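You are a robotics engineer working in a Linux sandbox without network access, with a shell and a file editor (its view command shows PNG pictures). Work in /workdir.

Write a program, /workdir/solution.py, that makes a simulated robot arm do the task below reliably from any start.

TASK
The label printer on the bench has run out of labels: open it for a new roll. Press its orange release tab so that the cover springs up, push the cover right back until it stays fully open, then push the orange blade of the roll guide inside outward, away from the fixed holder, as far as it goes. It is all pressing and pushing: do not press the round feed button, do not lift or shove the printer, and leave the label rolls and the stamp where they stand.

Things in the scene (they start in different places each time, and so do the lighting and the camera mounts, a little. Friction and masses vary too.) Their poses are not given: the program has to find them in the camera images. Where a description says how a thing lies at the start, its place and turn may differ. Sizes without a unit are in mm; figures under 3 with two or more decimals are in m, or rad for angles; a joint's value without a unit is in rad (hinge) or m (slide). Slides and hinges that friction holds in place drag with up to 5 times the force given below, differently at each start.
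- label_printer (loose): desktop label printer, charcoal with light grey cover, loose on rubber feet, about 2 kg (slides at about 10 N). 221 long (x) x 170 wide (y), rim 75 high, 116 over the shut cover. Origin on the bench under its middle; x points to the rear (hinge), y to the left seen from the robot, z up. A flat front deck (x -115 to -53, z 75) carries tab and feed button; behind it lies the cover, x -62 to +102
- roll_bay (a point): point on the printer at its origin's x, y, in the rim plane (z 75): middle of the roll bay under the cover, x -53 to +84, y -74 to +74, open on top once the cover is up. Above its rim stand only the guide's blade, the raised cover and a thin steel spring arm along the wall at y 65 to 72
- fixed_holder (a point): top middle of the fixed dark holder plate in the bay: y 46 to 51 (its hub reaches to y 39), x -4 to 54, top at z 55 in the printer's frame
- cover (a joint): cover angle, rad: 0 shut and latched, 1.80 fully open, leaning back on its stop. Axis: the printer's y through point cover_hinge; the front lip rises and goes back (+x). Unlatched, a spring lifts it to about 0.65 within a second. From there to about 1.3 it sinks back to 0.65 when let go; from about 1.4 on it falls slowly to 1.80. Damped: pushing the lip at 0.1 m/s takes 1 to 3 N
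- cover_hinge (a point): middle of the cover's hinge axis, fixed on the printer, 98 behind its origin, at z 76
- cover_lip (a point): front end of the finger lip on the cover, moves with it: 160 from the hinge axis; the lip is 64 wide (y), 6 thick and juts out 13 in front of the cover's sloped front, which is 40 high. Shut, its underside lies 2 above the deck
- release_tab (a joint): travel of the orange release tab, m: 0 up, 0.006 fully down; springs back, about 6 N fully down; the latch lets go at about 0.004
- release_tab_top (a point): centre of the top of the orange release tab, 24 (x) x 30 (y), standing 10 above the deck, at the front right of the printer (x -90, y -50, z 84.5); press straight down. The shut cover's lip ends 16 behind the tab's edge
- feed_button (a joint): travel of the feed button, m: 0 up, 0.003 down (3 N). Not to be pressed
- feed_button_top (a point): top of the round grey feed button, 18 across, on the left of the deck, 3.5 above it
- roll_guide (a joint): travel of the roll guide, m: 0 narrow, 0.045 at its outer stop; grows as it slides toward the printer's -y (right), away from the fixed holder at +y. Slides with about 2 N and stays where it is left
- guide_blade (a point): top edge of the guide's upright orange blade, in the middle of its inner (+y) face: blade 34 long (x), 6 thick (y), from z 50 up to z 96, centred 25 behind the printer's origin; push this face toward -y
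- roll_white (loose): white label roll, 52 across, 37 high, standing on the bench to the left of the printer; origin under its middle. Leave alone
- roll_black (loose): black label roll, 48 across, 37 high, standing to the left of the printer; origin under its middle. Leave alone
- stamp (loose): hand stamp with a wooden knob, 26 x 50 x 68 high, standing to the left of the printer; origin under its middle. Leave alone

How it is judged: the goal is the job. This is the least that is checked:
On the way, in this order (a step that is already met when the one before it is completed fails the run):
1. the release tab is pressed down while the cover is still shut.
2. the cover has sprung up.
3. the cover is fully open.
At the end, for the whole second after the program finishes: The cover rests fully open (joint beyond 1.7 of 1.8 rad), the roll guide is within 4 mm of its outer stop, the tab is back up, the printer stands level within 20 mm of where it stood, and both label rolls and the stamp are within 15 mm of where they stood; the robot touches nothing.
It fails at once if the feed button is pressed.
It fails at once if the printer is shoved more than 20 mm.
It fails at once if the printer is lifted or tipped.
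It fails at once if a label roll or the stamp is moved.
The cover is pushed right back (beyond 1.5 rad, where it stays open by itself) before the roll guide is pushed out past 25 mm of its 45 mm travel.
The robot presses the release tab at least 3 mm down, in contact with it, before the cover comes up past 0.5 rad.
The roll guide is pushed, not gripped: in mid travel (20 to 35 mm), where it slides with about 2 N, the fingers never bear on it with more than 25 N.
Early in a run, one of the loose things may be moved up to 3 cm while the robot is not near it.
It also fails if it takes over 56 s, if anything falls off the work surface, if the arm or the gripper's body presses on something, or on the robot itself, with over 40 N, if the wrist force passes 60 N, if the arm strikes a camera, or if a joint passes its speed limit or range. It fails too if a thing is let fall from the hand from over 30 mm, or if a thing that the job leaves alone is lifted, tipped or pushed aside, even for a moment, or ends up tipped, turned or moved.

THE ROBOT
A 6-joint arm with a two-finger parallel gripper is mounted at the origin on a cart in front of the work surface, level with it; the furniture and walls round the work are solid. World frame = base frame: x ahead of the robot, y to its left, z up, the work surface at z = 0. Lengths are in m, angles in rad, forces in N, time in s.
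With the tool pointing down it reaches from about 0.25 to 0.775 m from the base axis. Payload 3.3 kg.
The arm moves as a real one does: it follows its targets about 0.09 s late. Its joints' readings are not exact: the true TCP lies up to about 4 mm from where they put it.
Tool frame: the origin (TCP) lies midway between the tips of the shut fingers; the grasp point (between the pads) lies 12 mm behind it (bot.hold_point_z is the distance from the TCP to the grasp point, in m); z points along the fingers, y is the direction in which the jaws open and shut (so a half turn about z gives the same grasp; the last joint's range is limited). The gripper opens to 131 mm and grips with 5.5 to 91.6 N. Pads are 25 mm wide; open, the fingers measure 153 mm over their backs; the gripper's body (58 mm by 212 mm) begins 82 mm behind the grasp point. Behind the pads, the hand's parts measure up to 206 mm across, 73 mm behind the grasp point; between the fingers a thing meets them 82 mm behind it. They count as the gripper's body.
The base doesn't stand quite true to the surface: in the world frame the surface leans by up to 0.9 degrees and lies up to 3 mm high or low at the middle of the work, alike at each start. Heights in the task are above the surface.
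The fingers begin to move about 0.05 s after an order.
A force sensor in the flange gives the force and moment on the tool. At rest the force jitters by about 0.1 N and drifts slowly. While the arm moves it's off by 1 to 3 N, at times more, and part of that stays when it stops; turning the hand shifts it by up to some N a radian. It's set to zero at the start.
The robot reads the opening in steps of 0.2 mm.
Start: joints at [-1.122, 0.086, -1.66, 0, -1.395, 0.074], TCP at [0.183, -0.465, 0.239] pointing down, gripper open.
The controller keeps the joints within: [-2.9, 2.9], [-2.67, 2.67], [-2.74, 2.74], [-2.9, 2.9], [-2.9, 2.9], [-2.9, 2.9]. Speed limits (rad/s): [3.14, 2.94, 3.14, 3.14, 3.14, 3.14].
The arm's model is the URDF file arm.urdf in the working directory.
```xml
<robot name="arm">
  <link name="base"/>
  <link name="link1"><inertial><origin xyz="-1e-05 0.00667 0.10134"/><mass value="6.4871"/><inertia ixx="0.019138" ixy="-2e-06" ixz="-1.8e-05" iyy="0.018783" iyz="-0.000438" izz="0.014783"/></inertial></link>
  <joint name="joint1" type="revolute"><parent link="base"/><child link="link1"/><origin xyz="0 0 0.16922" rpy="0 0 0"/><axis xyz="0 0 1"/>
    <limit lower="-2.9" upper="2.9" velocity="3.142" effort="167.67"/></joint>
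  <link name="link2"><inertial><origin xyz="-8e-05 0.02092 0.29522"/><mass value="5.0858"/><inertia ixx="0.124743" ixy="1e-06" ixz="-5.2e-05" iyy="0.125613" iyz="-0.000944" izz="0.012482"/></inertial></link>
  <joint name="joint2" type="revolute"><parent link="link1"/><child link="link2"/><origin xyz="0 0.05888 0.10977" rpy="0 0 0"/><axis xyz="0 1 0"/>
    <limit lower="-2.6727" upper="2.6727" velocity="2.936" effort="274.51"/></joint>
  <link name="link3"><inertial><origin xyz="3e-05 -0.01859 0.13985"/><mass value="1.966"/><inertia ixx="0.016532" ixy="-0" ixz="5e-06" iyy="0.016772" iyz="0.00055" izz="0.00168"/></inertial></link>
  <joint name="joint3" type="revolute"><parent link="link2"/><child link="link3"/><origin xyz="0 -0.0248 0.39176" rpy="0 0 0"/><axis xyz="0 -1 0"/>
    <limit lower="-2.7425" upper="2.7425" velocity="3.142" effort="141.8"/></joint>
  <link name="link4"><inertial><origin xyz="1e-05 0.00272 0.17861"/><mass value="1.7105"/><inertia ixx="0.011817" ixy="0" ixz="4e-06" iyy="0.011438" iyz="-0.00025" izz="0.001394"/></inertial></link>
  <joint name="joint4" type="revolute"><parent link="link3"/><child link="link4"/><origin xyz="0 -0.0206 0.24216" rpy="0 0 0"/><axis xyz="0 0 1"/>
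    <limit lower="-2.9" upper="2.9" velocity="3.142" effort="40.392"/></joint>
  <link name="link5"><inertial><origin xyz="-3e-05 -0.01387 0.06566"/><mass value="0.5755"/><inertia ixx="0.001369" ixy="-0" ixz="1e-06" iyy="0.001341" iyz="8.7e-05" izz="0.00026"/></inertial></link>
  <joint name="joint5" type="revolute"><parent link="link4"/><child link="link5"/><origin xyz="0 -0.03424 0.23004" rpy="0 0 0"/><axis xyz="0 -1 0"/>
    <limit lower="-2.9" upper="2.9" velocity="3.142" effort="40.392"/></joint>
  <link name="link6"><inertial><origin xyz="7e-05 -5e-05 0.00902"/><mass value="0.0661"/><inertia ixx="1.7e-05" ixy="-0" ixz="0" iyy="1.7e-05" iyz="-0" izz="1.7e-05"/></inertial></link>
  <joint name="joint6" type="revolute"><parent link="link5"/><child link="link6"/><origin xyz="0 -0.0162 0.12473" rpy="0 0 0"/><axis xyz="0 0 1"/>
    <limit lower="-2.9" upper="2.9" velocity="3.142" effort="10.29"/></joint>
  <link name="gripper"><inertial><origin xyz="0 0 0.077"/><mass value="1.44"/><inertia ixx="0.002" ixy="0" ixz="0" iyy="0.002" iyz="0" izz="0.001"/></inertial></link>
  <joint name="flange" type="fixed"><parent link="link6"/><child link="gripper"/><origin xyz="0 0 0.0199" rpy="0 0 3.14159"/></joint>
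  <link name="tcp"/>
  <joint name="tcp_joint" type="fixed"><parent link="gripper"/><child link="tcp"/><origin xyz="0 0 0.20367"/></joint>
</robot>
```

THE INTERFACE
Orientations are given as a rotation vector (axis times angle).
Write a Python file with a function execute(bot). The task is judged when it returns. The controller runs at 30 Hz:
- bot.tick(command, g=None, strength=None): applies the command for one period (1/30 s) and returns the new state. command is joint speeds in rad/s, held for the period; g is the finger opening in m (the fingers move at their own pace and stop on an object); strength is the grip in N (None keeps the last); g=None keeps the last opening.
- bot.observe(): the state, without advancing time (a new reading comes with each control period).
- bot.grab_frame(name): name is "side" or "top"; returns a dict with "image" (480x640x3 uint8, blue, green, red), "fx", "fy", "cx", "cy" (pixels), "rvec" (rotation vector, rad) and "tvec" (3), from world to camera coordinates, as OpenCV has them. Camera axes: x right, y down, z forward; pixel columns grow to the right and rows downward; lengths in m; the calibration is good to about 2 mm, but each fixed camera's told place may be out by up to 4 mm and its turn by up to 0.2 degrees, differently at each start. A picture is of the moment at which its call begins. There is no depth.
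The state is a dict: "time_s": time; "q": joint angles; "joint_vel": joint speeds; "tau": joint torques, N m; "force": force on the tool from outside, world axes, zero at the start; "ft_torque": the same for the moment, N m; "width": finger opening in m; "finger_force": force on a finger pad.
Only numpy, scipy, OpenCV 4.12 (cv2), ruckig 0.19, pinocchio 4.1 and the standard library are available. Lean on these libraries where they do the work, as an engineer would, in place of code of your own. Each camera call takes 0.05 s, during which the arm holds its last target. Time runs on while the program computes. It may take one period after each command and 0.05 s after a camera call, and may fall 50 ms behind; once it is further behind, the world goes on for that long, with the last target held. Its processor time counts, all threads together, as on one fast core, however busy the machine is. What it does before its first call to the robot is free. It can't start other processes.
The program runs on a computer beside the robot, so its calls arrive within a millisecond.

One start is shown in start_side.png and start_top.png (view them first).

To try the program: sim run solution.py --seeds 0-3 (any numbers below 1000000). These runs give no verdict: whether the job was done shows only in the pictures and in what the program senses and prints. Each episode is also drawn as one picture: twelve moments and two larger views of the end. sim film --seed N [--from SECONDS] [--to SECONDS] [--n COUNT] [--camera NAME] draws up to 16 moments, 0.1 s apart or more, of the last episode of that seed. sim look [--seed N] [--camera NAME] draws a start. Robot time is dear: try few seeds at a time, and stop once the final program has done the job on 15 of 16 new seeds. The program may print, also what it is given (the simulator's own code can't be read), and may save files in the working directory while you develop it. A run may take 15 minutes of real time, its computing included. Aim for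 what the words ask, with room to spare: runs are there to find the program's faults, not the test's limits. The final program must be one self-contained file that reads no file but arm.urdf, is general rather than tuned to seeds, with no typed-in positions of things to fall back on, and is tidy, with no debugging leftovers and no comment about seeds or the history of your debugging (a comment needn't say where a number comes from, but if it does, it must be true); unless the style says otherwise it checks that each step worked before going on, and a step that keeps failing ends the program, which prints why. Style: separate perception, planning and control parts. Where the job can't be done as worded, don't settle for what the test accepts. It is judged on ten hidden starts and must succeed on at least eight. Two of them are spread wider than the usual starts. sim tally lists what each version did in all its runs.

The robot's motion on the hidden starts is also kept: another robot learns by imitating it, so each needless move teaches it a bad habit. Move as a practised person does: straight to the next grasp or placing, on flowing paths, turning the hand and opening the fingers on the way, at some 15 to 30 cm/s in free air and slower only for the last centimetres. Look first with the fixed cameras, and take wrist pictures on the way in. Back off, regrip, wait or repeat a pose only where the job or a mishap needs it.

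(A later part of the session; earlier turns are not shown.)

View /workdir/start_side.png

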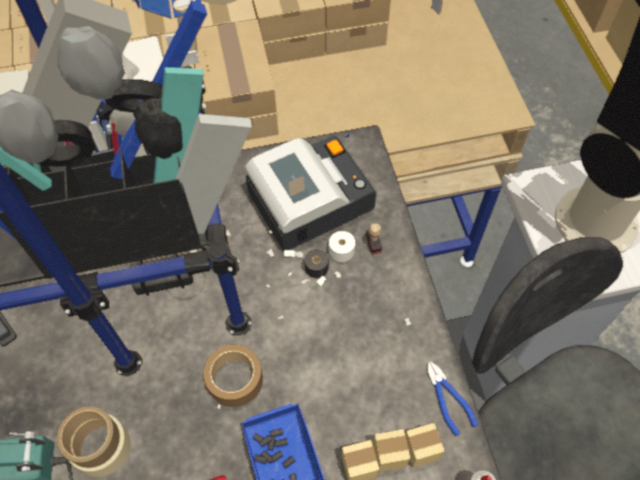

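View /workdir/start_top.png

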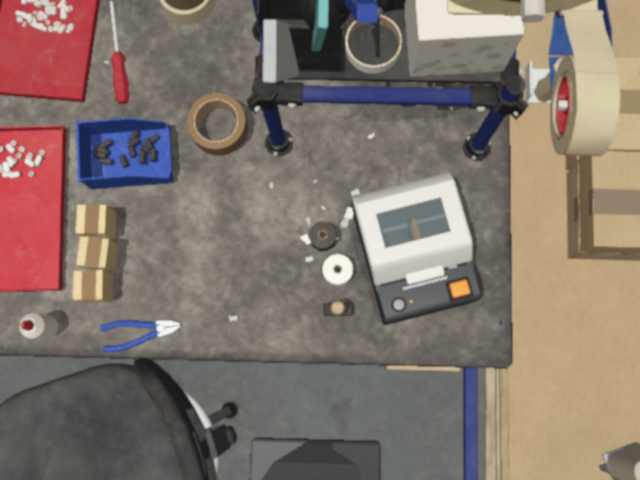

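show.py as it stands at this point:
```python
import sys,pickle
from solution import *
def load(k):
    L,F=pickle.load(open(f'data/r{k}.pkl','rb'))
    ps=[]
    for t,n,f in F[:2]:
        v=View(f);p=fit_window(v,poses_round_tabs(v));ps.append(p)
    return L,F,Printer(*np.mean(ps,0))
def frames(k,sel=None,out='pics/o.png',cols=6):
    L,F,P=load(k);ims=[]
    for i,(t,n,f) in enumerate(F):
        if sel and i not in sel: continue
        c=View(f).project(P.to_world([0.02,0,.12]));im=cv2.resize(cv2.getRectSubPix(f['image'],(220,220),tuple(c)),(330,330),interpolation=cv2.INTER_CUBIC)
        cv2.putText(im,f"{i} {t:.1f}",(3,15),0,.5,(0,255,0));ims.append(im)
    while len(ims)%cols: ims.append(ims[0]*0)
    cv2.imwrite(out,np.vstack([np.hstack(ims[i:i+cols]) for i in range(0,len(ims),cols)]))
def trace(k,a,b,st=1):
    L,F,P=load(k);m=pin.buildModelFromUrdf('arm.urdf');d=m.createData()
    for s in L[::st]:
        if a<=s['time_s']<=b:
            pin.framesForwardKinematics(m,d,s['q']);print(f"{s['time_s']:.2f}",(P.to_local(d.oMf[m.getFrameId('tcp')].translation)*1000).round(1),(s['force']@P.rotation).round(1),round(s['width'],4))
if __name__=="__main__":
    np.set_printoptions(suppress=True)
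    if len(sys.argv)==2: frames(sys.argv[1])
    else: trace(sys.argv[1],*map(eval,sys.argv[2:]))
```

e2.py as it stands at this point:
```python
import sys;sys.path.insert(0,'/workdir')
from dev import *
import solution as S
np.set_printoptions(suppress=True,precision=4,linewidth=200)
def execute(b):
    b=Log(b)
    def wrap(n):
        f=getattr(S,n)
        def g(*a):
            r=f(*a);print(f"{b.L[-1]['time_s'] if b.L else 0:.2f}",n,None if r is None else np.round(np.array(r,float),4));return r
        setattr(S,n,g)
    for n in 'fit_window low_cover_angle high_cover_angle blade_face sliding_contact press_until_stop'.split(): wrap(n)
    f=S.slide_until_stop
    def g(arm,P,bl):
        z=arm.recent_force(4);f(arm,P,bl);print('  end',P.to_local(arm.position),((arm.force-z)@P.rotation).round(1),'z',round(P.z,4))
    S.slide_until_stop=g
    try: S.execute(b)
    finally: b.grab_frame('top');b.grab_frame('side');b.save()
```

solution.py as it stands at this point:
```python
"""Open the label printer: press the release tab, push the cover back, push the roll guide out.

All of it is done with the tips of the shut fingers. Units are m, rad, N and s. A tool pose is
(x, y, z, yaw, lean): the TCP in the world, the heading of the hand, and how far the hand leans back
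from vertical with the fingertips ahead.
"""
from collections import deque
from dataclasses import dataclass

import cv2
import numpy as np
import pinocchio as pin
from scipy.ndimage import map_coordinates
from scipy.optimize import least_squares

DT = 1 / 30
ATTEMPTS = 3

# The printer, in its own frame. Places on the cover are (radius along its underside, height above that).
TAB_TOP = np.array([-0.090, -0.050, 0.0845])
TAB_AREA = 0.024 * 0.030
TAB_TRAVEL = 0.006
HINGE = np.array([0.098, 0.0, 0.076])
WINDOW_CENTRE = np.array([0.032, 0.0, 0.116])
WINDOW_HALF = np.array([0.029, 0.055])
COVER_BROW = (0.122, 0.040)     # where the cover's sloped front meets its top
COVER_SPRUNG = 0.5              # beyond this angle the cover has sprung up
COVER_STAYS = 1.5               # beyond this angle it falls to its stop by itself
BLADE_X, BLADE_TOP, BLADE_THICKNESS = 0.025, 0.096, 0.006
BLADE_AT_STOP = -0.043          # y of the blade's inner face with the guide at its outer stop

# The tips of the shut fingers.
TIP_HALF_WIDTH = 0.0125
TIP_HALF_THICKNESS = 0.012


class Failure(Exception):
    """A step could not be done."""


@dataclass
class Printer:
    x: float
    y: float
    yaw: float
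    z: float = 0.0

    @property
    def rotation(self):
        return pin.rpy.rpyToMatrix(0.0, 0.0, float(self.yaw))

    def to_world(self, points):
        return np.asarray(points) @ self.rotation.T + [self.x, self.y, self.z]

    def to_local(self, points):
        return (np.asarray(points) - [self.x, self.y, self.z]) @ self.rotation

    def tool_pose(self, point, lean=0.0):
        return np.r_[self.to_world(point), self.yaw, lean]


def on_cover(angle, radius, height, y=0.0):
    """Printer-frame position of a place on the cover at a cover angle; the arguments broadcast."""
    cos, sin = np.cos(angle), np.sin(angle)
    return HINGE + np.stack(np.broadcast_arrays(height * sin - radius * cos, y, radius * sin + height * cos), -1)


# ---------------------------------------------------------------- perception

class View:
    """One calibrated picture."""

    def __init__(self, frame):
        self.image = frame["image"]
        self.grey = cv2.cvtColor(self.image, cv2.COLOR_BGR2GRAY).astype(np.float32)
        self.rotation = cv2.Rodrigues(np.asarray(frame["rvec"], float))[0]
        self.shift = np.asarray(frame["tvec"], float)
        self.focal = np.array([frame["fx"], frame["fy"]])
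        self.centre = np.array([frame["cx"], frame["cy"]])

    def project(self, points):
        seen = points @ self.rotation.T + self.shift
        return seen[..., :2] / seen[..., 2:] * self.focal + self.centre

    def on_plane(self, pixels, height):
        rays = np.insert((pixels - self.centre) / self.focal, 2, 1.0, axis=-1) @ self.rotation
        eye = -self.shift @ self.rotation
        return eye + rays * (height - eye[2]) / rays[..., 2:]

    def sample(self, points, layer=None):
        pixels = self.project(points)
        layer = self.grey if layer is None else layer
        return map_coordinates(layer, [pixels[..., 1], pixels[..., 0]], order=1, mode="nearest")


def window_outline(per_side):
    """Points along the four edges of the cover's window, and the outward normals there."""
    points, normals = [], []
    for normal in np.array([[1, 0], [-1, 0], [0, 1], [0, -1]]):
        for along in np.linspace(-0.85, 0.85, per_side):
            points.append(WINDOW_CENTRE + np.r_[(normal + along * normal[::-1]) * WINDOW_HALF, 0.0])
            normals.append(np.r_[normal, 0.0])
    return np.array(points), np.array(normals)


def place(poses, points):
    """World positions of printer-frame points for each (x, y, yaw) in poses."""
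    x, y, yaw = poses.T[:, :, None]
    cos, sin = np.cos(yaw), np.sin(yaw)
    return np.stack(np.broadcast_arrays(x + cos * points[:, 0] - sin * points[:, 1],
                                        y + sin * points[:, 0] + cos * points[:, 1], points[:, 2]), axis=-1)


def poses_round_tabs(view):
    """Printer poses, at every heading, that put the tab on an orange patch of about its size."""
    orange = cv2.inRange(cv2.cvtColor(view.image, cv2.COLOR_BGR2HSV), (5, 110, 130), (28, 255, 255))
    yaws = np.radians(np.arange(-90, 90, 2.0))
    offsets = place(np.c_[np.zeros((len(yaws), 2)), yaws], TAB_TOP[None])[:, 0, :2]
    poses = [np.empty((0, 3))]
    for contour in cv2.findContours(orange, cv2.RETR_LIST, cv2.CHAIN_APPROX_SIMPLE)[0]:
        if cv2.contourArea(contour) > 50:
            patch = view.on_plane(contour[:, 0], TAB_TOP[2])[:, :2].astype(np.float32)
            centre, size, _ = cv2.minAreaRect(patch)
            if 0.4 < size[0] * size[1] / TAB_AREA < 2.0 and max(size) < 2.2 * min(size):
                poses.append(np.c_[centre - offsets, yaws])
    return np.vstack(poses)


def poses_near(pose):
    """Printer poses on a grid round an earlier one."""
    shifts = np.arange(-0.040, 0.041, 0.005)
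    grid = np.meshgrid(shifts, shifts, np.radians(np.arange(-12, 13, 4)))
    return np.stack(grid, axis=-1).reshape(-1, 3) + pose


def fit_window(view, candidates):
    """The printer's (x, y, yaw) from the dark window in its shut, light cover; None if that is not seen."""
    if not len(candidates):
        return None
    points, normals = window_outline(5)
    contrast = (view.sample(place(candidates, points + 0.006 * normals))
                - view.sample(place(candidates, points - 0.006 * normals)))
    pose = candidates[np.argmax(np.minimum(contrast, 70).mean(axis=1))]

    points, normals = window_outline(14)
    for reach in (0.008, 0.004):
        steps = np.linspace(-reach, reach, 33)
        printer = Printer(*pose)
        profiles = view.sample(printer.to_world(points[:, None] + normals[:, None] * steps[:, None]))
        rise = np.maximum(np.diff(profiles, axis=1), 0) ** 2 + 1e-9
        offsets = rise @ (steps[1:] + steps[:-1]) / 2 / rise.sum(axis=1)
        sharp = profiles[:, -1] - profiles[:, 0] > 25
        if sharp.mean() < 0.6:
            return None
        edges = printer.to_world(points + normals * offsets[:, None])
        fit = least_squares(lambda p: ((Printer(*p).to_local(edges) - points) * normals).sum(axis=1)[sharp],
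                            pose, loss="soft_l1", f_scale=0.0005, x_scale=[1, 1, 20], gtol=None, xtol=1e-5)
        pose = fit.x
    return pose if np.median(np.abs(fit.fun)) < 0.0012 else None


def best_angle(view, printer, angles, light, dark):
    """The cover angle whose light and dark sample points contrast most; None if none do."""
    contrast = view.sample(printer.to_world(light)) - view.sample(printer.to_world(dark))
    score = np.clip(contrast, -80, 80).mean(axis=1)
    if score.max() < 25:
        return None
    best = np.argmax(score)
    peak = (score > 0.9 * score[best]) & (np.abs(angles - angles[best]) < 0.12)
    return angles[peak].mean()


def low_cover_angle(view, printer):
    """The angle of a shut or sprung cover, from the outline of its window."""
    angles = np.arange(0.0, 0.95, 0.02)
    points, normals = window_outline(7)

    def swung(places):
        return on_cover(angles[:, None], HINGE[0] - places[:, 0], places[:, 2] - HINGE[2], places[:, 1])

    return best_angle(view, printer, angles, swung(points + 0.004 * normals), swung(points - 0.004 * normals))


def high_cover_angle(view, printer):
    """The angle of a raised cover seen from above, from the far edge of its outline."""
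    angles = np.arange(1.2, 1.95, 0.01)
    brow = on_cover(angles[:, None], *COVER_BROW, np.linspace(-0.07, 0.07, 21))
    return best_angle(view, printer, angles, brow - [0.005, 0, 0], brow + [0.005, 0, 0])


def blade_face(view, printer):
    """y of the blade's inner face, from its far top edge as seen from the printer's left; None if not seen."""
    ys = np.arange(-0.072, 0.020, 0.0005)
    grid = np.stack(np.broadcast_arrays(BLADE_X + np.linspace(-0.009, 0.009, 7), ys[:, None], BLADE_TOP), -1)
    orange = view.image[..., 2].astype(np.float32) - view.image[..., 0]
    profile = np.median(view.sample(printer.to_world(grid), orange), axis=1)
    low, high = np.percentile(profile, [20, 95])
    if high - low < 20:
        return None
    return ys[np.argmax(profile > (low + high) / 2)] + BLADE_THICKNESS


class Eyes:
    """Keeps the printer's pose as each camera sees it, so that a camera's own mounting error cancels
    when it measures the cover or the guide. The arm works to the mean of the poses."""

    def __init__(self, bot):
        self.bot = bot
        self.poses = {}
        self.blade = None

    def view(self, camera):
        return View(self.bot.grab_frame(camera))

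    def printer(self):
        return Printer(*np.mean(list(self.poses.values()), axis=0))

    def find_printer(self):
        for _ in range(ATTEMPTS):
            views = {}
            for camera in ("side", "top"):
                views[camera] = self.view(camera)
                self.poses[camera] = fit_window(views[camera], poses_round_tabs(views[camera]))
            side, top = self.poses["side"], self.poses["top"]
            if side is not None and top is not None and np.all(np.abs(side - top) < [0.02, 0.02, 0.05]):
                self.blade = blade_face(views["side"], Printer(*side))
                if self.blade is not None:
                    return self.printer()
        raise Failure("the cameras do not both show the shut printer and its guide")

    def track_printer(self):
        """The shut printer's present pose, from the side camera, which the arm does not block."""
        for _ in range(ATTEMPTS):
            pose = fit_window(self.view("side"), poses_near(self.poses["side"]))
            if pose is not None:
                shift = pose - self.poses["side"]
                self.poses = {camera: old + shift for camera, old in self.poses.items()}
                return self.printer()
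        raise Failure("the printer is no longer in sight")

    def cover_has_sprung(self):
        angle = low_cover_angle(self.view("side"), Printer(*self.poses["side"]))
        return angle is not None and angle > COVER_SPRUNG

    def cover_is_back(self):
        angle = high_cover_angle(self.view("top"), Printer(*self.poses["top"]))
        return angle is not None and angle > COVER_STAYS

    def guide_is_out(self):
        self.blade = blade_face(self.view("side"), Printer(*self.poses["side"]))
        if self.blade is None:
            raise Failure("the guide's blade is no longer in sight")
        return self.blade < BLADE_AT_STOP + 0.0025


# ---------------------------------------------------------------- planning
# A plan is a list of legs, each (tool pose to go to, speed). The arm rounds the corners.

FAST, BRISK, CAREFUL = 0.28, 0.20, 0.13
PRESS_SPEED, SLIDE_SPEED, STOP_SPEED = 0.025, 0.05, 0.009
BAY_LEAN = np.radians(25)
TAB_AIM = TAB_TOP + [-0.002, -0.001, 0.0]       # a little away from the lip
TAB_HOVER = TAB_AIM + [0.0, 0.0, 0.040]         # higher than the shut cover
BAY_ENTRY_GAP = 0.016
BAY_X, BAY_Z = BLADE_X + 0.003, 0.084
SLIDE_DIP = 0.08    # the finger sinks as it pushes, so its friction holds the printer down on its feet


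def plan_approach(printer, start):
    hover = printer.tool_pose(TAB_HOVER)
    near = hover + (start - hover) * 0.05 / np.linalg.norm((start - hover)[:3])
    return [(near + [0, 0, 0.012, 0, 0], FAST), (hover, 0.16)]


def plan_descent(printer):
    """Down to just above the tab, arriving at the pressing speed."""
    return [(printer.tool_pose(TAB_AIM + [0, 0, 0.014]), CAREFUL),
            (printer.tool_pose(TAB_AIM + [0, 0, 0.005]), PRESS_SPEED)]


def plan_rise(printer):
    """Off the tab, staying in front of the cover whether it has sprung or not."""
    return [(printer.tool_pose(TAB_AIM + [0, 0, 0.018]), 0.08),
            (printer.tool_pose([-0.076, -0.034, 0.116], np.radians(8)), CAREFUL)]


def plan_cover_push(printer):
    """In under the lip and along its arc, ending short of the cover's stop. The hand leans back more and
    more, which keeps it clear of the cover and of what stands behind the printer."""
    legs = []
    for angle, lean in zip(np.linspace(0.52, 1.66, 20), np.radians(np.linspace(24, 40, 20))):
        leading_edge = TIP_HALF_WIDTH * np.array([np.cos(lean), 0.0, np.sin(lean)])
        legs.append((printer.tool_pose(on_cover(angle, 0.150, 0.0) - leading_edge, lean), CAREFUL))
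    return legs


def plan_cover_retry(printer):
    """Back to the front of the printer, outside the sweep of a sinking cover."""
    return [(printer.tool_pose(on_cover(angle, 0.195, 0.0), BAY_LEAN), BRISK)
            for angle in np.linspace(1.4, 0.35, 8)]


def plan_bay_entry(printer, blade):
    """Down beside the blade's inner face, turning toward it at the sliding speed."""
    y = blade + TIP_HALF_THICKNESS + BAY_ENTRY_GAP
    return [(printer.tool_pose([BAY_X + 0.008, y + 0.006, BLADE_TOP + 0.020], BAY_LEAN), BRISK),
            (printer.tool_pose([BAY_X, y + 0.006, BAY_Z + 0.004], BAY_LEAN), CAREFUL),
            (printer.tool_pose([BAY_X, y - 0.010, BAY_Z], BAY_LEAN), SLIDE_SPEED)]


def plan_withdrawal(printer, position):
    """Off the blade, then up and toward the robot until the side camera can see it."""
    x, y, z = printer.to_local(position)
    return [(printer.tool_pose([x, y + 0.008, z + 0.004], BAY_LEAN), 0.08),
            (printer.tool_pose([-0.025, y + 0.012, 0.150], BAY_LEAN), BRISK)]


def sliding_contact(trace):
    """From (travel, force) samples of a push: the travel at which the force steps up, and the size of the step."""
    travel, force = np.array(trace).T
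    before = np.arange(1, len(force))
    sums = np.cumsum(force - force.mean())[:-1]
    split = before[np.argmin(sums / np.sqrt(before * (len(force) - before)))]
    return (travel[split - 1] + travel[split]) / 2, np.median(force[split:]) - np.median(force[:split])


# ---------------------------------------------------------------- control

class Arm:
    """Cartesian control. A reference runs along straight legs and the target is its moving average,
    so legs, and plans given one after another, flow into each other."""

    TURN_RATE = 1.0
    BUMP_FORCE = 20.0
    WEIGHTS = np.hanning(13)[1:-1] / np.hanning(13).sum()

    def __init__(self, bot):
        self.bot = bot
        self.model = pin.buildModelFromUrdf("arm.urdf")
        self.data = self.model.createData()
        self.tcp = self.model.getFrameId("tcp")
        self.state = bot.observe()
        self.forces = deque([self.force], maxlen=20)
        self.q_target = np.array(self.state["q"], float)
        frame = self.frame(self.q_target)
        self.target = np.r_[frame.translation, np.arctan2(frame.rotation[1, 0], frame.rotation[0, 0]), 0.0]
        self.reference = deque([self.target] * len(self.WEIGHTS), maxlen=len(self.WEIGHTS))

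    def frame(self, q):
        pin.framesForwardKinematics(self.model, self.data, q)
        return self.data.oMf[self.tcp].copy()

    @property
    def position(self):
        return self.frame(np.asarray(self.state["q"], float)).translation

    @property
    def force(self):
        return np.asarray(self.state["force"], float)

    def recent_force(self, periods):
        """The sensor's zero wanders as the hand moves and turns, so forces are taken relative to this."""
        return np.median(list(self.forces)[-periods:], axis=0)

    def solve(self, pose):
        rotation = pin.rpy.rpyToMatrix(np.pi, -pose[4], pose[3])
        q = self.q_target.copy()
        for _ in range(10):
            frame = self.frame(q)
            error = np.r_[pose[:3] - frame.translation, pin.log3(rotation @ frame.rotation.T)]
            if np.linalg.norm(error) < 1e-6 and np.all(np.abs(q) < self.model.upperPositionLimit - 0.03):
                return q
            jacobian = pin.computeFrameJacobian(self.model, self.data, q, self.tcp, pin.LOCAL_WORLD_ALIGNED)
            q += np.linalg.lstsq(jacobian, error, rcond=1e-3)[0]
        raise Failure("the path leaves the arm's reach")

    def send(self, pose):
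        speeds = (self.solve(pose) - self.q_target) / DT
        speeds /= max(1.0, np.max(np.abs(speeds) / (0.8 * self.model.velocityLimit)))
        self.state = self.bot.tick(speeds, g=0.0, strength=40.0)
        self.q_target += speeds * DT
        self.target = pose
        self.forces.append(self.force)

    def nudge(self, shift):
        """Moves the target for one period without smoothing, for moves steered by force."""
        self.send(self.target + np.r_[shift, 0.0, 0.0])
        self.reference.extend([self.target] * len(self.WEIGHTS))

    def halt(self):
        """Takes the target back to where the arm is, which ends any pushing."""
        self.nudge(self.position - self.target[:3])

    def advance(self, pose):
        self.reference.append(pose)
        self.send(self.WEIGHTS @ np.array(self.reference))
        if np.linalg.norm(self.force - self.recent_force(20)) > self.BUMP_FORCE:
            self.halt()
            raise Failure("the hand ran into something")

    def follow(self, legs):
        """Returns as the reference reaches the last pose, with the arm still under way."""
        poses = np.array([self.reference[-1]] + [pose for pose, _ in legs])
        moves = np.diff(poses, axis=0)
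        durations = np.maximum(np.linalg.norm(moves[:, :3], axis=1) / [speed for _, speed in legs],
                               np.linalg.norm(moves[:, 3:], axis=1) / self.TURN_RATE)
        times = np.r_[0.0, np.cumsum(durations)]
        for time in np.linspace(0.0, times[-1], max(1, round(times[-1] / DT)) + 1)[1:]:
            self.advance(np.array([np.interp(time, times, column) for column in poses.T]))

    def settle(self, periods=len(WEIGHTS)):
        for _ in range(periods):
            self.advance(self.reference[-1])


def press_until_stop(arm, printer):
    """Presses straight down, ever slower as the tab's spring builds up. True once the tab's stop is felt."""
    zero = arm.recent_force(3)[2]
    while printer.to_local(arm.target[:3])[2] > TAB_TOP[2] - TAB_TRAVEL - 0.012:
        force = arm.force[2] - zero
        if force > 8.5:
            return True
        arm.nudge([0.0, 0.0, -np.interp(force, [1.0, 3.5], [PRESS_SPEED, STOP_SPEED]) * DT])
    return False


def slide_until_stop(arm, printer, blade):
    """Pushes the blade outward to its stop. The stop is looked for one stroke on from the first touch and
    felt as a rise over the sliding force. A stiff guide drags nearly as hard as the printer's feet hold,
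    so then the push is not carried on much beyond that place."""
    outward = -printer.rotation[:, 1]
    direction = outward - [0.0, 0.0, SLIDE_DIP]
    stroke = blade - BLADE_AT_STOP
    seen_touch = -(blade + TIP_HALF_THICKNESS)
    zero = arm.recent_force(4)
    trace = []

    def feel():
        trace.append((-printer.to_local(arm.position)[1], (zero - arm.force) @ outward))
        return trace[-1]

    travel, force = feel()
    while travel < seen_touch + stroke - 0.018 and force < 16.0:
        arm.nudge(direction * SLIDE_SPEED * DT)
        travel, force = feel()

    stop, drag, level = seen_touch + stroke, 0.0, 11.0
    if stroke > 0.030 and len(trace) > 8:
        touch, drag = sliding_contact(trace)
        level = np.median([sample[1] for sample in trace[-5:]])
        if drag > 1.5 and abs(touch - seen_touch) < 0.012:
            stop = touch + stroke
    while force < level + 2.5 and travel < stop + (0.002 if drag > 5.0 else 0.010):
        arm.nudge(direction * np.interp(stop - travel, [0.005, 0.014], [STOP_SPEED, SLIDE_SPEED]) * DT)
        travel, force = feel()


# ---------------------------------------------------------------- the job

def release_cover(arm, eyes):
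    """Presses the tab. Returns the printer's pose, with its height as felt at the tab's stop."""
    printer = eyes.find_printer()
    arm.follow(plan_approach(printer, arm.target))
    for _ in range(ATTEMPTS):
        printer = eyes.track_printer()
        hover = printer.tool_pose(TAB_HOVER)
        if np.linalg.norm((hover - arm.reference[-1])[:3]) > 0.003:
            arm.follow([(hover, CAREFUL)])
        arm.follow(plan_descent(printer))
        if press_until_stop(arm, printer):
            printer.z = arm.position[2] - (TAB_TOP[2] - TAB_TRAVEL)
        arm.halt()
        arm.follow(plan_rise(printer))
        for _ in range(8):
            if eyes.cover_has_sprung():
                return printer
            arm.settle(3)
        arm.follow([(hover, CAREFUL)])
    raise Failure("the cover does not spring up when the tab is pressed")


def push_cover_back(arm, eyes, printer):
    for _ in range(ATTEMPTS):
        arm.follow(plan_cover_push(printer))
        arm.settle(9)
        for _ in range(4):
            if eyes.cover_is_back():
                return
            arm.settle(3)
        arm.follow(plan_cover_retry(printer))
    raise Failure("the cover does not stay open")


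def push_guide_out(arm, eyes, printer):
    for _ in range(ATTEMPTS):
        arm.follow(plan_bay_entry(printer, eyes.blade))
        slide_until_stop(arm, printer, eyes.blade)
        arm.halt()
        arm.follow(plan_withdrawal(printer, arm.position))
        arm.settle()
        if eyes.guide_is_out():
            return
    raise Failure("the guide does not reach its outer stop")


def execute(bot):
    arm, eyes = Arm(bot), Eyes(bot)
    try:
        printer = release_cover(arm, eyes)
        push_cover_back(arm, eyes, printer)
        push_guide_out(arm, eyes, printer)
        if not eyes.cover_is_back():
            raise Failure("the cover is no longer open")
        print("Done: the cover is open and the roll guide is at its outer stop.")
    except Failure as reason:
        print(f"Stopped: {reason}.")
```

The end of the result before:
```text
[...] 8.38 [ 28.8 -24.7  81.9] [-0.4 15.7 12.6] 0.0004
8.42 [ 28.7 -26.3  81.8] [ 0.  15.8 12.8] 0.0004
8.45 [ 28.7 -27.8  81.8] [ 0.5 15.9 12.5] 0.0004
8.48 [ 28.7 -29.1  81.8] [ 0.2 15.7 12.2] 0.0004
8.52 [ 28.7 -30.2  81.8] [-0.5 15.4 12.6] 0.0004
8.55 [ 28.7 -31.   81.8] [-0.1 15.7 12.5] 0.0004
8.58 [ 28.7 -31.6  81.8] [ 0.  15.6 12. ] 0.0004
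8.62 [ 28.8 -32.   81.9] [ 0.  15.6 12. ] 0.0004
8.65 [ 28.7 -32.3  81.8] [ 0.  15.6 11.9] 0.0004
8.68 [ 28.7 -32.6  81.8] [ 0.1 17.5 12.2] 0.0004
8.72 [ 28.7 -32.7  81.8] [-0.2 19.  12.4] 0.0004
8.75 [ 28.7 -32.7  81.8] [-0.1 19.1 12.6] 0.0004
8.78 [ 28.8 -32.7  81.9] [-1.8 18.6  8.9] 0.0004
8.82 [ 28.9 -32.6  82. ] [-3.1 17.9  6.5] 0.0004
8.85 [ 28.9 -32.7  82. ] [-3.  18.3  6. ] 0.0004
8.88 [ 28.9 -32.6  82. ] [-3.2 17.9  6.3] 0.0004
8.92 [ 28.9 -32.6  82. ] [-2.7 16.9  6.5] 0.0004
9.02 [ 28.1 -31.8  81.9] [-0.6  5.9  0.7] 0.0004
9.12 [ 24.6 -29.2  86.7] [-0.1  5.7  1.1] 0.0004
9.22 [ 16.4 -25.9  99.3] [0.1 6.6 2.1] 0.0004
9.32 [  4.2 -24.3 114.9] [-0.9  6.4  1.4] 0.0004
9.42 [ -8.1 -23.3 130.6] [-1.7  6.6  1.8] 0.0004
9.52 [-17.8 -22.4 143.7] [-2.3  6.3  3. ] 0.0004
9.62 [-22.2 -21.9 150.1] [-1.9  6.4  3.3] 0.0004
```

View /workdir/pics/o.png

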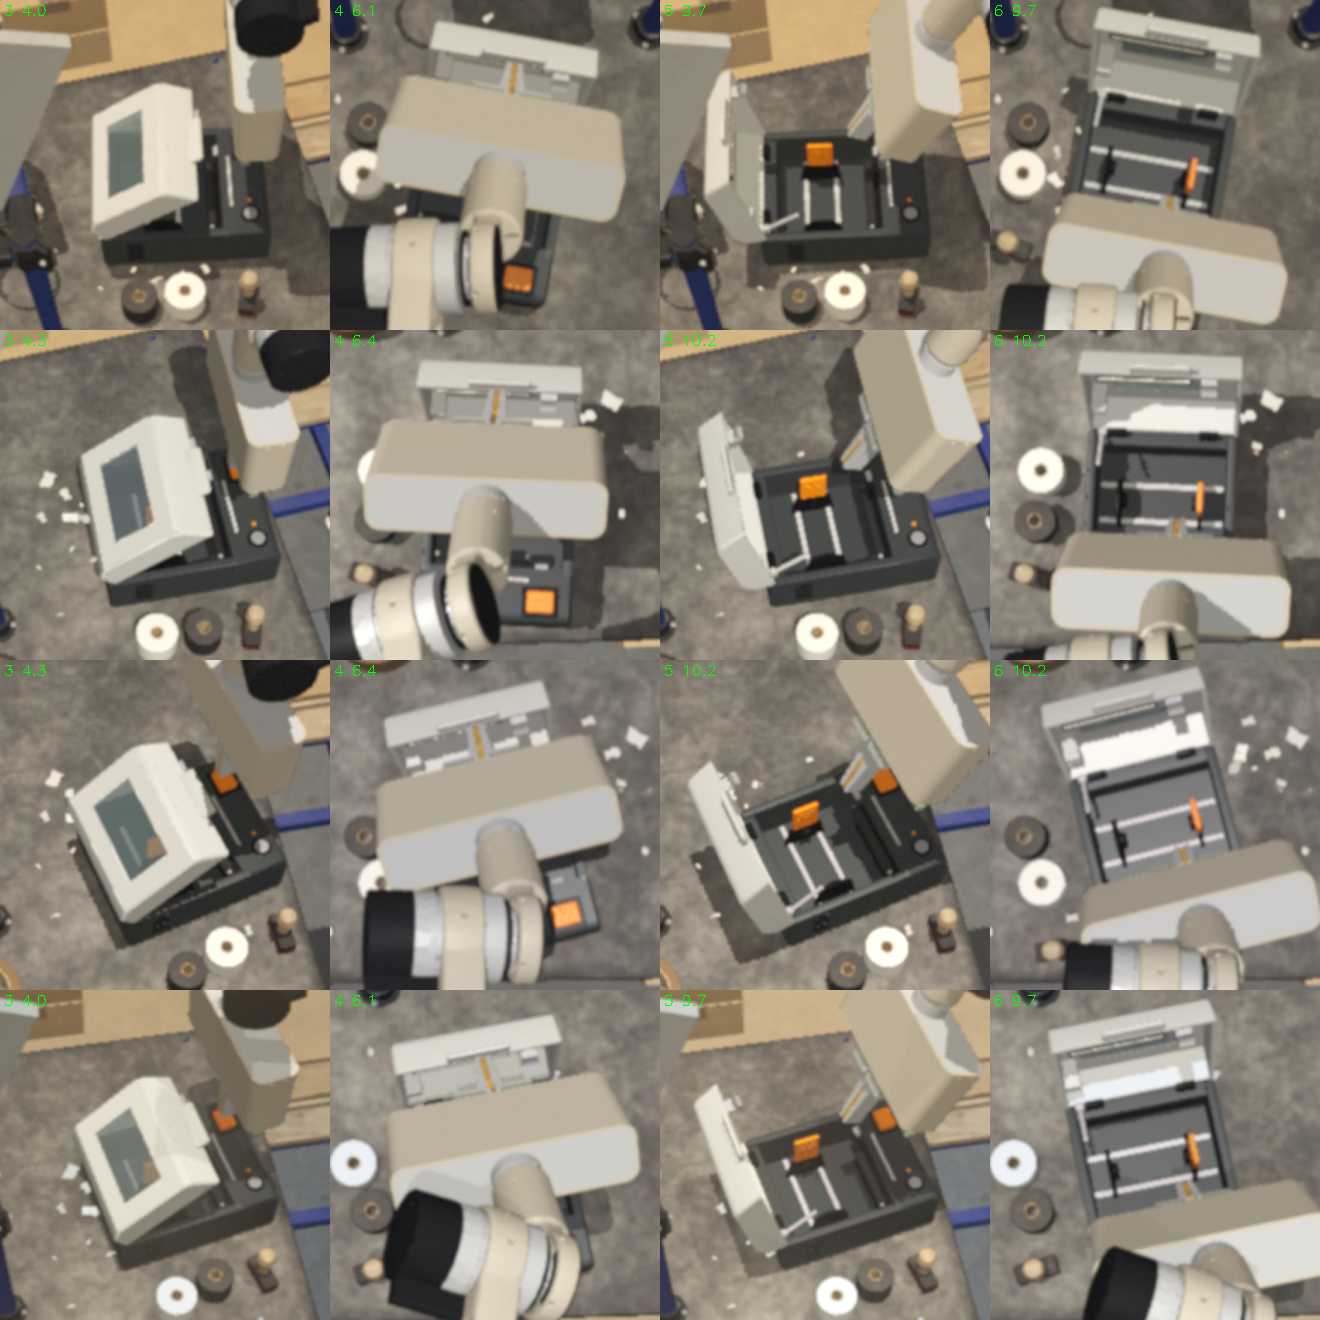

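```bash
cd /workdir; python3 - <<'E'
s=open('solution.py').read()
def rep(a,b):
    global s
    assert s.count(a)==1,a
    s=s.replace(a,b)
a=s.index('def best_angle');b=s.index('def blade_face')
s=s[:a]+'''def low_cover_angle(view, printer):
    """The angle of a shut or sprung cover, from the outline of its window; None if that is not seen."""
    angles = np.arange(0.0, 0.95, 0.02)
    points, normals = window_outline(7)

    def brightness(places):
        swung = on_cover(angles[:, None], HINGE[0] - places[:, 0], places[:, 2] - HINGE[2], places[:, 1])
        return view.sample(printer.to_world(swung))

    score = np.minimum(brightness(points + 0.004 * normals) - brightness(points - 0.004 * normals), 80).mean(axis=1)
    return angles[score > 0.9 * score.max()].mean() if score.max() > 25 else None


def high_cover_angle(view, shut_view, printer):
    """The angle of a raised cover seen from above, from the far edge of the bench it newly hides."""
    angles = np.arange(1.2, 1.95, 0.01)
    brow = on_cover(angles[:, None], *COVER_BROW, np.linspace(-0.07, 0.07, 21))
    change = view.grey - shut_view.grey
    near, far = (view.sample(printer.to_world(brow + [x, 0, 0]), change) for x in (-0.006, 0.006))
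    edge = np.median(np.minimum(near, near - far), axis=1) > 20
    return angles[edge].max() - 0.03 if edge.any() else None


'''+s[b:]
rep("(5, 110, 130)","(5, 95, 120)")
rep('''        self.blade = None

''','''        self.shut_views = {}
        self.blade = None

''')
a=s.index('    def find_printer');b=s.index('    def track_printer')
s=s[:a]+'''    def find_printer(self):
        for _ in range(ATTEMPTS):
            for camera in ("side", "top"):
                view = self.shut_views[camera] = self.view(camera)
                self.poses[camera] = fit_window(view, poses_round_tabs(view))
            for camera, other in (("side", "top"), ("top", "side")):
                if self.poses[camera] is None and self.poses[other] is not None:
                    self.poses[camera] = fit_window(self.shut_views[camera], poses_near(self.poses[other]))
            side, top = self.poses["side"], self.poses["top"]
            if side is not None and top is not None and np.all(np.abs(side - top) < [0.022, 0.022, 0.05]):
                self.blade = blade_face(self.shut_views["side"], Printer(*side))
                if self.blade is not None:
                    return self.printer()
        raise Failure("the cameras do not both show the shut printer and its guide")

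'''+s[b:]
rep('high_cover_angle(self.view("top"), Printer','high_cover_angle(self.view("top"), self.shut_views["top"], Printer')
rep('''    def halt(self):
        """Takes the target back to where the arm is, which ends any pushing."""
        self.nudge(self.position - self.target[:3])

''','')
rep('''            self.halt()
''','''            self.nudge(self.position - self.target[:3])
''')
rep('''        arm.halt()
        arm.follow(plan_rise''','''        arm.nudge([0.0, 0.0, EASE_OFF])
        arm.follow(plan_rise''')
rep('''        arm.halt()
        arm.follow(plan_withdrawal(printer, arm.position))''','''        arm.nudge(printer.rotation[:, 1] * EASE_OFF)
        arm.follow(plan_withdrawal(printer, arm.target[:3]))''')
rep('''BAY_LEAN = np''','''EASE_OFF = 0.0025   # takes the load off a stop at once
BAY_LEAN = np''')
rep("[0.005, 0.014], [STOP","[0.007, 0.016], [STOP")
rep("y + 0.008, z + 0.004]","y + 0.006, z + 0.002]")
open('solution.py','w').write(s)
E
cat > chk.py <<'E'
from show import *
def shift(F,P,pt,z):
    v0=View(F[0][2]);v1=View(F[-1][2]);c=v0.project(P.to_world(pt))
    def up(v,n): return cv2.resize(cv2.getRectSubPix(v.grey,(n,n),tuple(c)),None,fx=8,fy=8,interpolation=cv2.INTER_CUBIC)
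    r=cv2.matchTemplate(up(v1,z+40),up(v0,z),cv2.TM_CCOEFF_NORMED);_,m,_,l=cv2.minMaxLoc(r)
    d=np.array(l)/8-20
    return ((v0.on_plane(c+d,pt[2])-v0.on_plane(c,pt[2]))@P.rotation*1000)[:2].round(1),round(m,2)
for k in sys.argv[1:]:
    L,F,P=load(k);v0=View(F[1][2]);p=Printer(*fit_window(v0,poses_round_tabs(v0)))
    vs=View(F[0][2]);ps=Printer(*fit_window(vs,poses_round_tabs(vs)))
    print(k,[high_cover_angle(View(f),v0,p) for t,n,f in F if n=='top'],shift(F,ps,[-.09,.052,.078],16))
E
python3 chk.py 50871 82129 29952 39523
python3 - <<'E'
from show import *
L,F,P=load(15657);v0=View(F[0][2]);p=Printer(*fit_window(v0,poses_round_tabs(v0)))
print([high_cover_angle(View(f),v0,p) for t,n,f in F if n=='top'])
E
```

```text
50871 [None, np.float64(1.6700000000000004), np.float64(1.8300000000000005), np.float64(1.8300000000000005)] (array([-0.2,  0.3]), 0.99)
82129 [None, np.float64(1.7000000000000004), np.float64(1.8100000000000005), np.float64(1.8100000000000005)] (array([0., 0.]), 1.0)
29952 [None, np.float64(1.6600000000000004), np.float64(1.8200000000000005), np.float64(1.8200000000000005)] (array([0.3, 0.1]), 1.0)
39523 [None, np.float64(1.6500000000000004), np.float64(1.8100000000000005), np.float64(1.8100000000000005)] (array([-0.2,  0.1]), 0.98)
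[None, None, None, np.float64(1.21), np.float64(1.21), np.float64(1.32), np.float64(1.6300000000000003), np.float64(1.8300000000000005), np.float64(1.8300000000000005), np.float64(1.8300000000000005), np.float64(1.8300000000000005), np.float64(1.8200000000000005)]
```

```bash
cd /workdir; python3 - <<'E'
s=open('solution.py').read()
s=s.replace('''    change = view.grey - shut_view.grey
    near, far = (view.sample(printer.to_world(brow + [x, 0, 0]), change) for x in (-0.006, 0.006))
''','''    change, margin = view.grey - shut_view.grey, 0.006
    near, far = (view.sample(printer.to_world(brow + [x, 0, 0]), change) for x in (-margin, margin))
''').replace("angles[edge].max() - 0.03 if","angles[edge].max() - margin / COVER_BROW[0] if")
open('solution.py','w').write(s)
E
cat > e3.py <<'E'
import sys;sys.path.insert(0,'/workdir')
import e2,solution as S,numpy as np
def once(n,g):
    f=getattr(S,n);st=[0]
    def h(*a):
        st[0]+=1
        return g(f,*a) if st[0]==1 else f(*a)
    setattr(S,n,h)
def execute(b):
    fp=S.Eyes.find_printer
    def f(self):
        fp(self);self.poses={k:v+[.024,.018,0] for k,v in self.poses.items()};return self.printer()
    S.Eyes.find_printer=f
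    once('press_until_stop',lambda f,*a:False)
    once('plan_cover_push',lambda f,p:f(p)[:11])
    def short(f,arm,P,bl):
        for _ in range(28): arm.nudge(-P.rotation[:,1]*.05/30)
    once('slide_until_stop',short)
    e2.execute(b)
E
sim run e3.py --seeds 6
```

```text
seed 6: ran (21.35 s)
  peaks (forces smoothed over 0.04 s; joint_speed as a share of its limit): {'wrist_N': 15.15, 'joint_speed': 0.3}
  printed:
    0.00 fit_window [ 0.6151 -0.0439 -0.2754]
    0.00 fit_window [ 0.6148 -0.0491 -0.269 ]
    0.00 blade_face -0.004
    2.23 fit_window [ 0.6151 -0.0439 -0.2753]
    3.08 press_until_stop 0.0
    3.42 low_cover_angle 0.03
    3.57 low_cover_angle 0.03
    3.72 low_cover_angle 0.03
    3.87 low_cover_angle 0.03
    4.02 low_cover_angle 0.03
    4.17 low_cover_angle 0.03
    4.32 low_cover_angle 0.03
    4.47 low_cover_angle 0.03
    4.82 fit_window [ 0.6151 -0.0439 -0.2755]
    6.47 press_until_stop 1.0
    7.00 low_cover_angle 0.63
    8.45 high_cover_angle 1.2608
    8.60 high_cover_angle 1.2608
    8.75 high_cover_angle 1.2608
    8.90 high_cover_angle 1.2608
    12.38 high_cover_angle 1.6708
      end [ 0.0282 -0.0191  0.086 ] [ 1.9  5.6 -3.5] z -0.0015
    15.43 blade_face -0.032
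      end [ 0.0288 -0.0411  0.0835] [-1.5 11.2  2. ] z -0.0015
    19.85 blade_face -0.052
    19.85 high_cover_angle 1.8208
    Done: the cover is open and the roll guide is at its outer stop.
    log 60830
seed 6 drawn, picture: /workdir/pics/film_18_6.png
1 run
```

```bash
cd /workdir; python3 chk.py 60830; python3 show.py 60830 13.5 19 3
```

View /workdir/pics/film_18_6.png

```text
60830 [None, np.float64(1.2608196721311475), np.float64(1.2608196721311475), np.float64(1.2608196721311475), np.float64(1.2608196721311475), np.float64(1.670819672131148), np.float64(1.820819672131148), np.float64(1.820819672131148)] (array([ 1.4, -7.7]), 0.99)
13.53 [28.4 29.3 89.5] [-4.1 -1.3 -2.7] 0.0004
13.63 [26.7 27.1 84.9] [-3.5 -0.7 -1.4] 0.0004
13.73 [27.7 21.5 83.8] [-2.9 -1.5 -1.8] 0.0004
13.83 [27.8 15.5 82.7] [-3.3 -1.7 -1.2] 0.0004
13.93 [27.9 10.  83.3] [-3.6 -1.5 -2.2] 0.0004
14.03 [28.2  4.8 84.2] [-3.6  3.  -3.6] 0.0004
14.13 [28.1  0.7 84.3] [-2.9  4.7 -5.6] 0.0004
14.23 [28.1 -4.1 84.4] [-2.3  4.7 -6.1] 0.0004
14.33 [28.2 -9.1 84.4] [-2.5  5.  -5.9] 0.0004
14.43 [ 28.2 -14.1  84.4] [-2.3  5.3 -6. ] 0.0004
14.53 [ 28.2 -19.1  84.4] [-2.2  4.3 -5.7] 0.0004
14.63 [ 28.2 -22.1  84.5] [-2.1  4.3 -5.4] 0.0004
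14.73 [ 28.2 -22.1  84.5] [-2.2  3.9 -4.7] 0.0004
14.83 [ 28.2 -21.2  86.3] [-2.5 -2.2 -2.3] 0.0004
14.93 [ 22.7 -18.8  93. ] [-2.7 -1.9 -2.8] 0.0004
15.03 [ 12.1 -16.  105.9] [-3.1 -2.2 -1.2] 0.0004
15.13 [ -0.1 -14.3 122. ] [-3.2 -0.3 -1.9] 0.0004
15.23 [-11.7 -12.9 137.2] [-3.5 -1.5 -1. ] 0.0004
15.33 [-19.6 -11.8 148.4] [-4.4 -2.3 -0.6] 0.0004
15.43 [-22.7 -10.9 151.8] [-3.8 -1.1 -1.1] 0.0004
15.58 [-23.6 -10.4 151.2] [-3.6 -1.5 -1.4] 0.0004
15.68 [-24.2 -10.6 147.7] [-3.9 -1.5 -0.9] 0.0004
15.78 [-18.4  -8.3 141.3] [-5.  -3.3 -1.2] 0.0004
15.88 [ -2.9  -3.  133.2] [-3.8 -1.7 -1.4] 0.0004
15.98 [ 13.7   1.  122.3] [-2.7 -1.1 -1.2] 0.0004
16.08 [ 25.7   3.8 110.7] [-2.6 -1.3 -0.2] 0.0004
16.18 [ 30.3   4.7 100.3] [-2.3 -1.8 -1.4] 0.0004
16.28 [30.   3.4 92.6] [-3.1 -1.9 -1.8] 0.0004
16.38 [27.5 -0.8 86.9] [-3.9 -1.3 -1.6] 0.0004
16.48 [28.  -6.5 85.3] [-3.6 -1.  -1.4] 0.0004
16.58 [ 28.5 -11.9  84.3] [-3.4 -0.9 -1.7] 0.0004
16.68 [ 28.2 -17.1  82.7] [-3.4 -1.4 -1.4] 0.0004
16.78 [ 27.8 -21.8  81.8] [-3.5  1.3 -2. ] 0.0004
16.88 [ 27.8 -23.8  82. ] [-3.2  4.1 -5.4] 0.0004
16.98 [ 27.8 -25.1  82.1] [-2.4  4.4 -6.2] 0.0004
17.08 [ 27.8 -25.9  82. ] [-2.9  4.5 -5.3] 0.0004
17.18 [ 27.8 -26.7  82. ] [-3.6  4.9 -4.8] 0.0004
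17.28 [ 27.9 -27.5  82. ] [-4.   4.4 -4.5] 0.0004
17.38 [ 27.9 -28.4  82. ] [-3.8  4.8 -4. ] 0.0004
17.48 [ 27.9 -29.3  82. ] [-3.8  4.7 -3.8] 0.0004
17.58 [ 28.  -30.2  82. ] [-4.2  4.7 -3.5] 0.0004
17.68 [ 28.  -31.1  82. ] [-4.8  5.  -3.4] 0.0004
17.78 [ 28. -32.  82.] [-4.6  5.1 -2. ] 0.0004
17.88 [ 28.  -32.6  82. ] [-5.3  8.1 -2. ] 0.0004
17.98 [ 28.1 -32.9  82. ] [-6.1  9.6 -1.8] 0.0004
18.08 [ 28.2 -33.7  82. ] [-5.3  8.3 -2.1] 0.0004
18.18 [ 28.3 -34.5  82. ] [-4.7  8.7 -1.8] 0.0004
18.28 [ 28.4 -35.4  82. ] [-4.9  8.7 -1.6] 0.0004
18.38 [ 28.4 -36.3  82. ] [-5.2  8.6 -1.4] 0.0004
18.48 [ 28.5 -37.2  82. ] [-4.9  8.8 -1.3] 0.0004
18.58 [ 28.5 -38.   82. ] [-5.1  9.1 -0.5] 0.0004
18.68 [ 28.6 -38.9  82. ] [-4.6  8.9 -0.3] 0.0004
18.78 [ 28.7 -39.8  82. ] [-4.5  9.4 -0.3] 0.0004
18.88 [ 28.8 -40.6  82. ] [-4.9  9.3 -0.3] 0.0004
18.98 [ 28.8 -41.4  82. ] [-4.8  8.9  0.2] 0.0004
```

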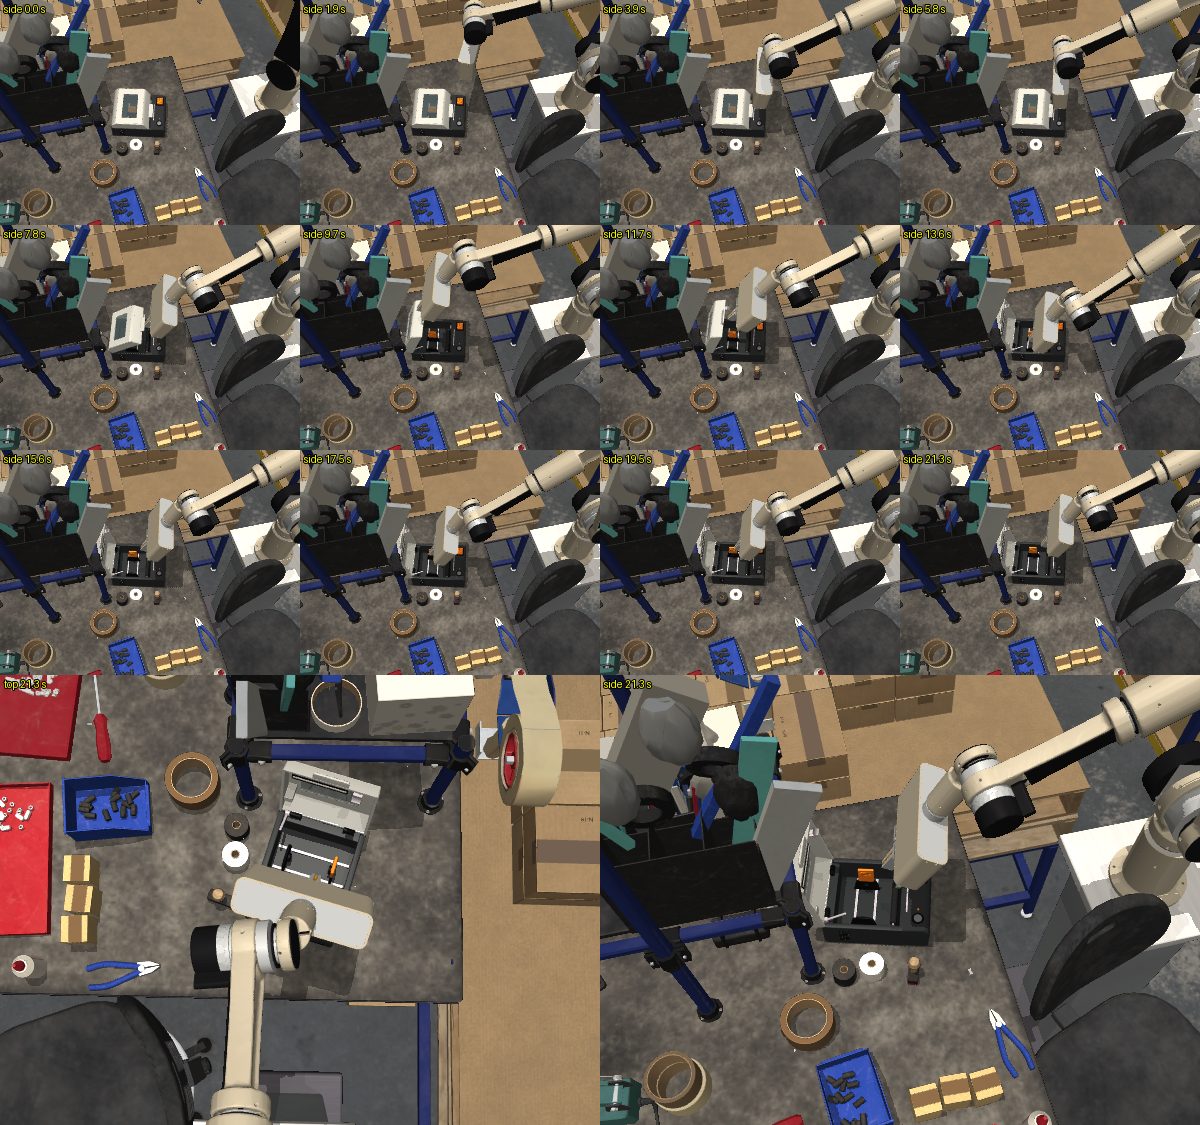

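```bash
cd /workdir; python3 - <<'E'
s=open('solution.py').read()
def rep(a,b):
    global s
    assert s.count(a)==1,a
    s=s.replace(a,b)
a=s.index('def slide_until_stop');b=s.index('# ---------------------------------------------------------------- the job')
s=s[:a]+'''class GuideSlide:
    """Pushes the blade outward to its stop, and keeps what it felt for any further push.

    Travel is the TCP's distance along the printer's -y. The stop is expected one stroke on from the first
    touch and felt as a rise over the sliding force. A stiff guide drags nearly as hard as the printer's
    feet hold, so with one the push is not carried on much beyond the expected place."""

    def __init__(self, arm, printer):
        self.arm, self.printer = arm, printer
        self.reach = TIP_HALF_THICKNESS     # from the TCP to the blade's face when they touch
        self.drag = 2.0
        self.zero = None

    def advance(self, speed):
        """One period of pushing; returns travel and pushing force. The finger sinks as it goes, so that
        its friction on the blade holds the printer down on its feet."""
        _, push, load = (self.arm.force - self.zero) @ self.printer.rotation
        sink = 0.06 * speed + (0.010 if push > 3.0 and load < 0.5 * push else 0.0)
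        if self.printer.to_local(self.arm.target[:3])[2] < BAY_Z - 0.009:
            sink = 0.0
        self.arm.nudge(self.printer.rotation @ [0.0, -speed, -sink] * DT)
        return -self.printer.to_local(self.arm.position)[1], (self.arm.force - self.zero) @ self.printer.rotation[:, 1]

    def push(self, blade):
        self.zero = self.arm.recent_force(4)
        trace = [self.advance(SLIDE_SPEED)]
        while trace[-1][0] < -BLADE_AT_STOP - self.reach - 0.018 and trace[-1][1] < 16.0:
            trace.append(self.advance(SLIDE_SPEED))

        level = self.drag + 1.0
        if blade - BLADE_AT_STOP > 0.028 and len(trace) > 8:
            touch, self.drag = sliding_contact(trace)
            level = np.median([force for _, force in trace[-5:]])
            if self.drag > 1.5 and abs(touch + blade + TIP_HALF_THICKNESS) < 0.012:
                self.reach = -touch - blade

        stop = -BLADE_AT_STOP - self.reach
        travel, force = trace[-1]
        while force < level + 2.5 and travel < stop + (0.002 if self.drag > 5.0 else 0.010):
            travel, force = self.advance(np.interp(stop - travel, [0.007, 0.016], [STOP_SPEED, SLIDE_SPEED]))


'''+s[b:]
rep('''SLIDE_DIP = 0.08    # the finger sinks as it pushes, so its friction holds the printer down on its feet
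''','')
rep('''printer):
    for _ in range(ATTEMPTS):
        arm.follow(plan_bay_entry(printer, eyes.blade))
        slide_until_stop(arm, printer, eyes.blade)''','''printer):
    slide = GuideSlide(arm, printer)
    for _ in range(ATTEMPTS):
        arm.follow(plan_bay_entry(printer, eyes.blade))
        slide.push(eyes.blade)''')
open('solution.py','w').write(s)
s=open('e2.py').read()
a=s.index('    f=S.slide_until');b=s.index('    try:')
s=s[:a]+'''    f=S.GuideSlide.push
    def g(G,bl):
        f(G,bl);P=G.printer;print('  end',P.to_local(G.arm.position),((G.arm.force-G.zero)@P.rotation).round(1),'z',round(P.z,4),'reach',round(G.reach,4))
    S.GuideSlide.push=g
'''+s[b:]
s=s.replace("'fit_window low","'low").replace("    try: S.ex","""    tp=S.Eyes.track_printer
    def t(E):
        o=E.poses['side'];r=tp(E);print('pose',o,'moved',E.poses['side']-o);return r
    S.Eyes.track_printer=t
    try: S.ex""")
open('e2.py','w').write(s)
E
cat > e3.py <<'E'
import sys;sys.path.insert(0,'/workdir')
import e2,solution as S,numpy as np
def execute(b):
    adv=S.GuideSlide.advance;st=[0]
    def a(G,v):
        t,f=adv(G,v)
        if not st[0] and t>.022: st[0]=1;f+=10
        return t,f
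    S.GuideSlide.advance=a
    e2.execute(b)
E
sim run e3.py --seeds 1 | tee out.txt; python3 chk.py $(awk '$1=="log"{print $2}' out.txt)
```

```text
seed 1: ran (13.7 s)
  peaks (forces smoothed over 0.04 s; joint_speed as a share of its limit): {'wrist_N': 17.91, 'joint_speed': 0.21}
  printed:
    0.00 blade_face -0.005
    pose [ 0.5711 -0.0991 -0.2029] moved [0.     0.     0.0001]
    3.52 press_until_stop 1.0
    4.05 low_cover_angle 0.62
    6.13 high_cover_angle 1.6508
    8.15 sliding_contact [-0.003   9.4166]
      end [ 0.0283 -0.023   0.0833] [ 2.   9.4 10.8] z -0.0016 reach 0.008
    9.25 blade_face -0.036
      end [ 0.0274 -0.0328  0.0844] [-6.1 13.   9.6] z -0.0016 reach 0.008
    12.20 blade_face -0.043
    12.20 high_cover_angle 1.8108
    Done: the cover is open and the roll guide is at its outer stop.
    log 50871
seed 1 drawn, picture: /workdir/pics/film_19_1.png
1 run
50871 [None, np.float64(1.6508196721311479), np.float64(1.810819672131148), np.float64(1.810819672131148)] (array([-0.2,  0.3]), 0.99)
```

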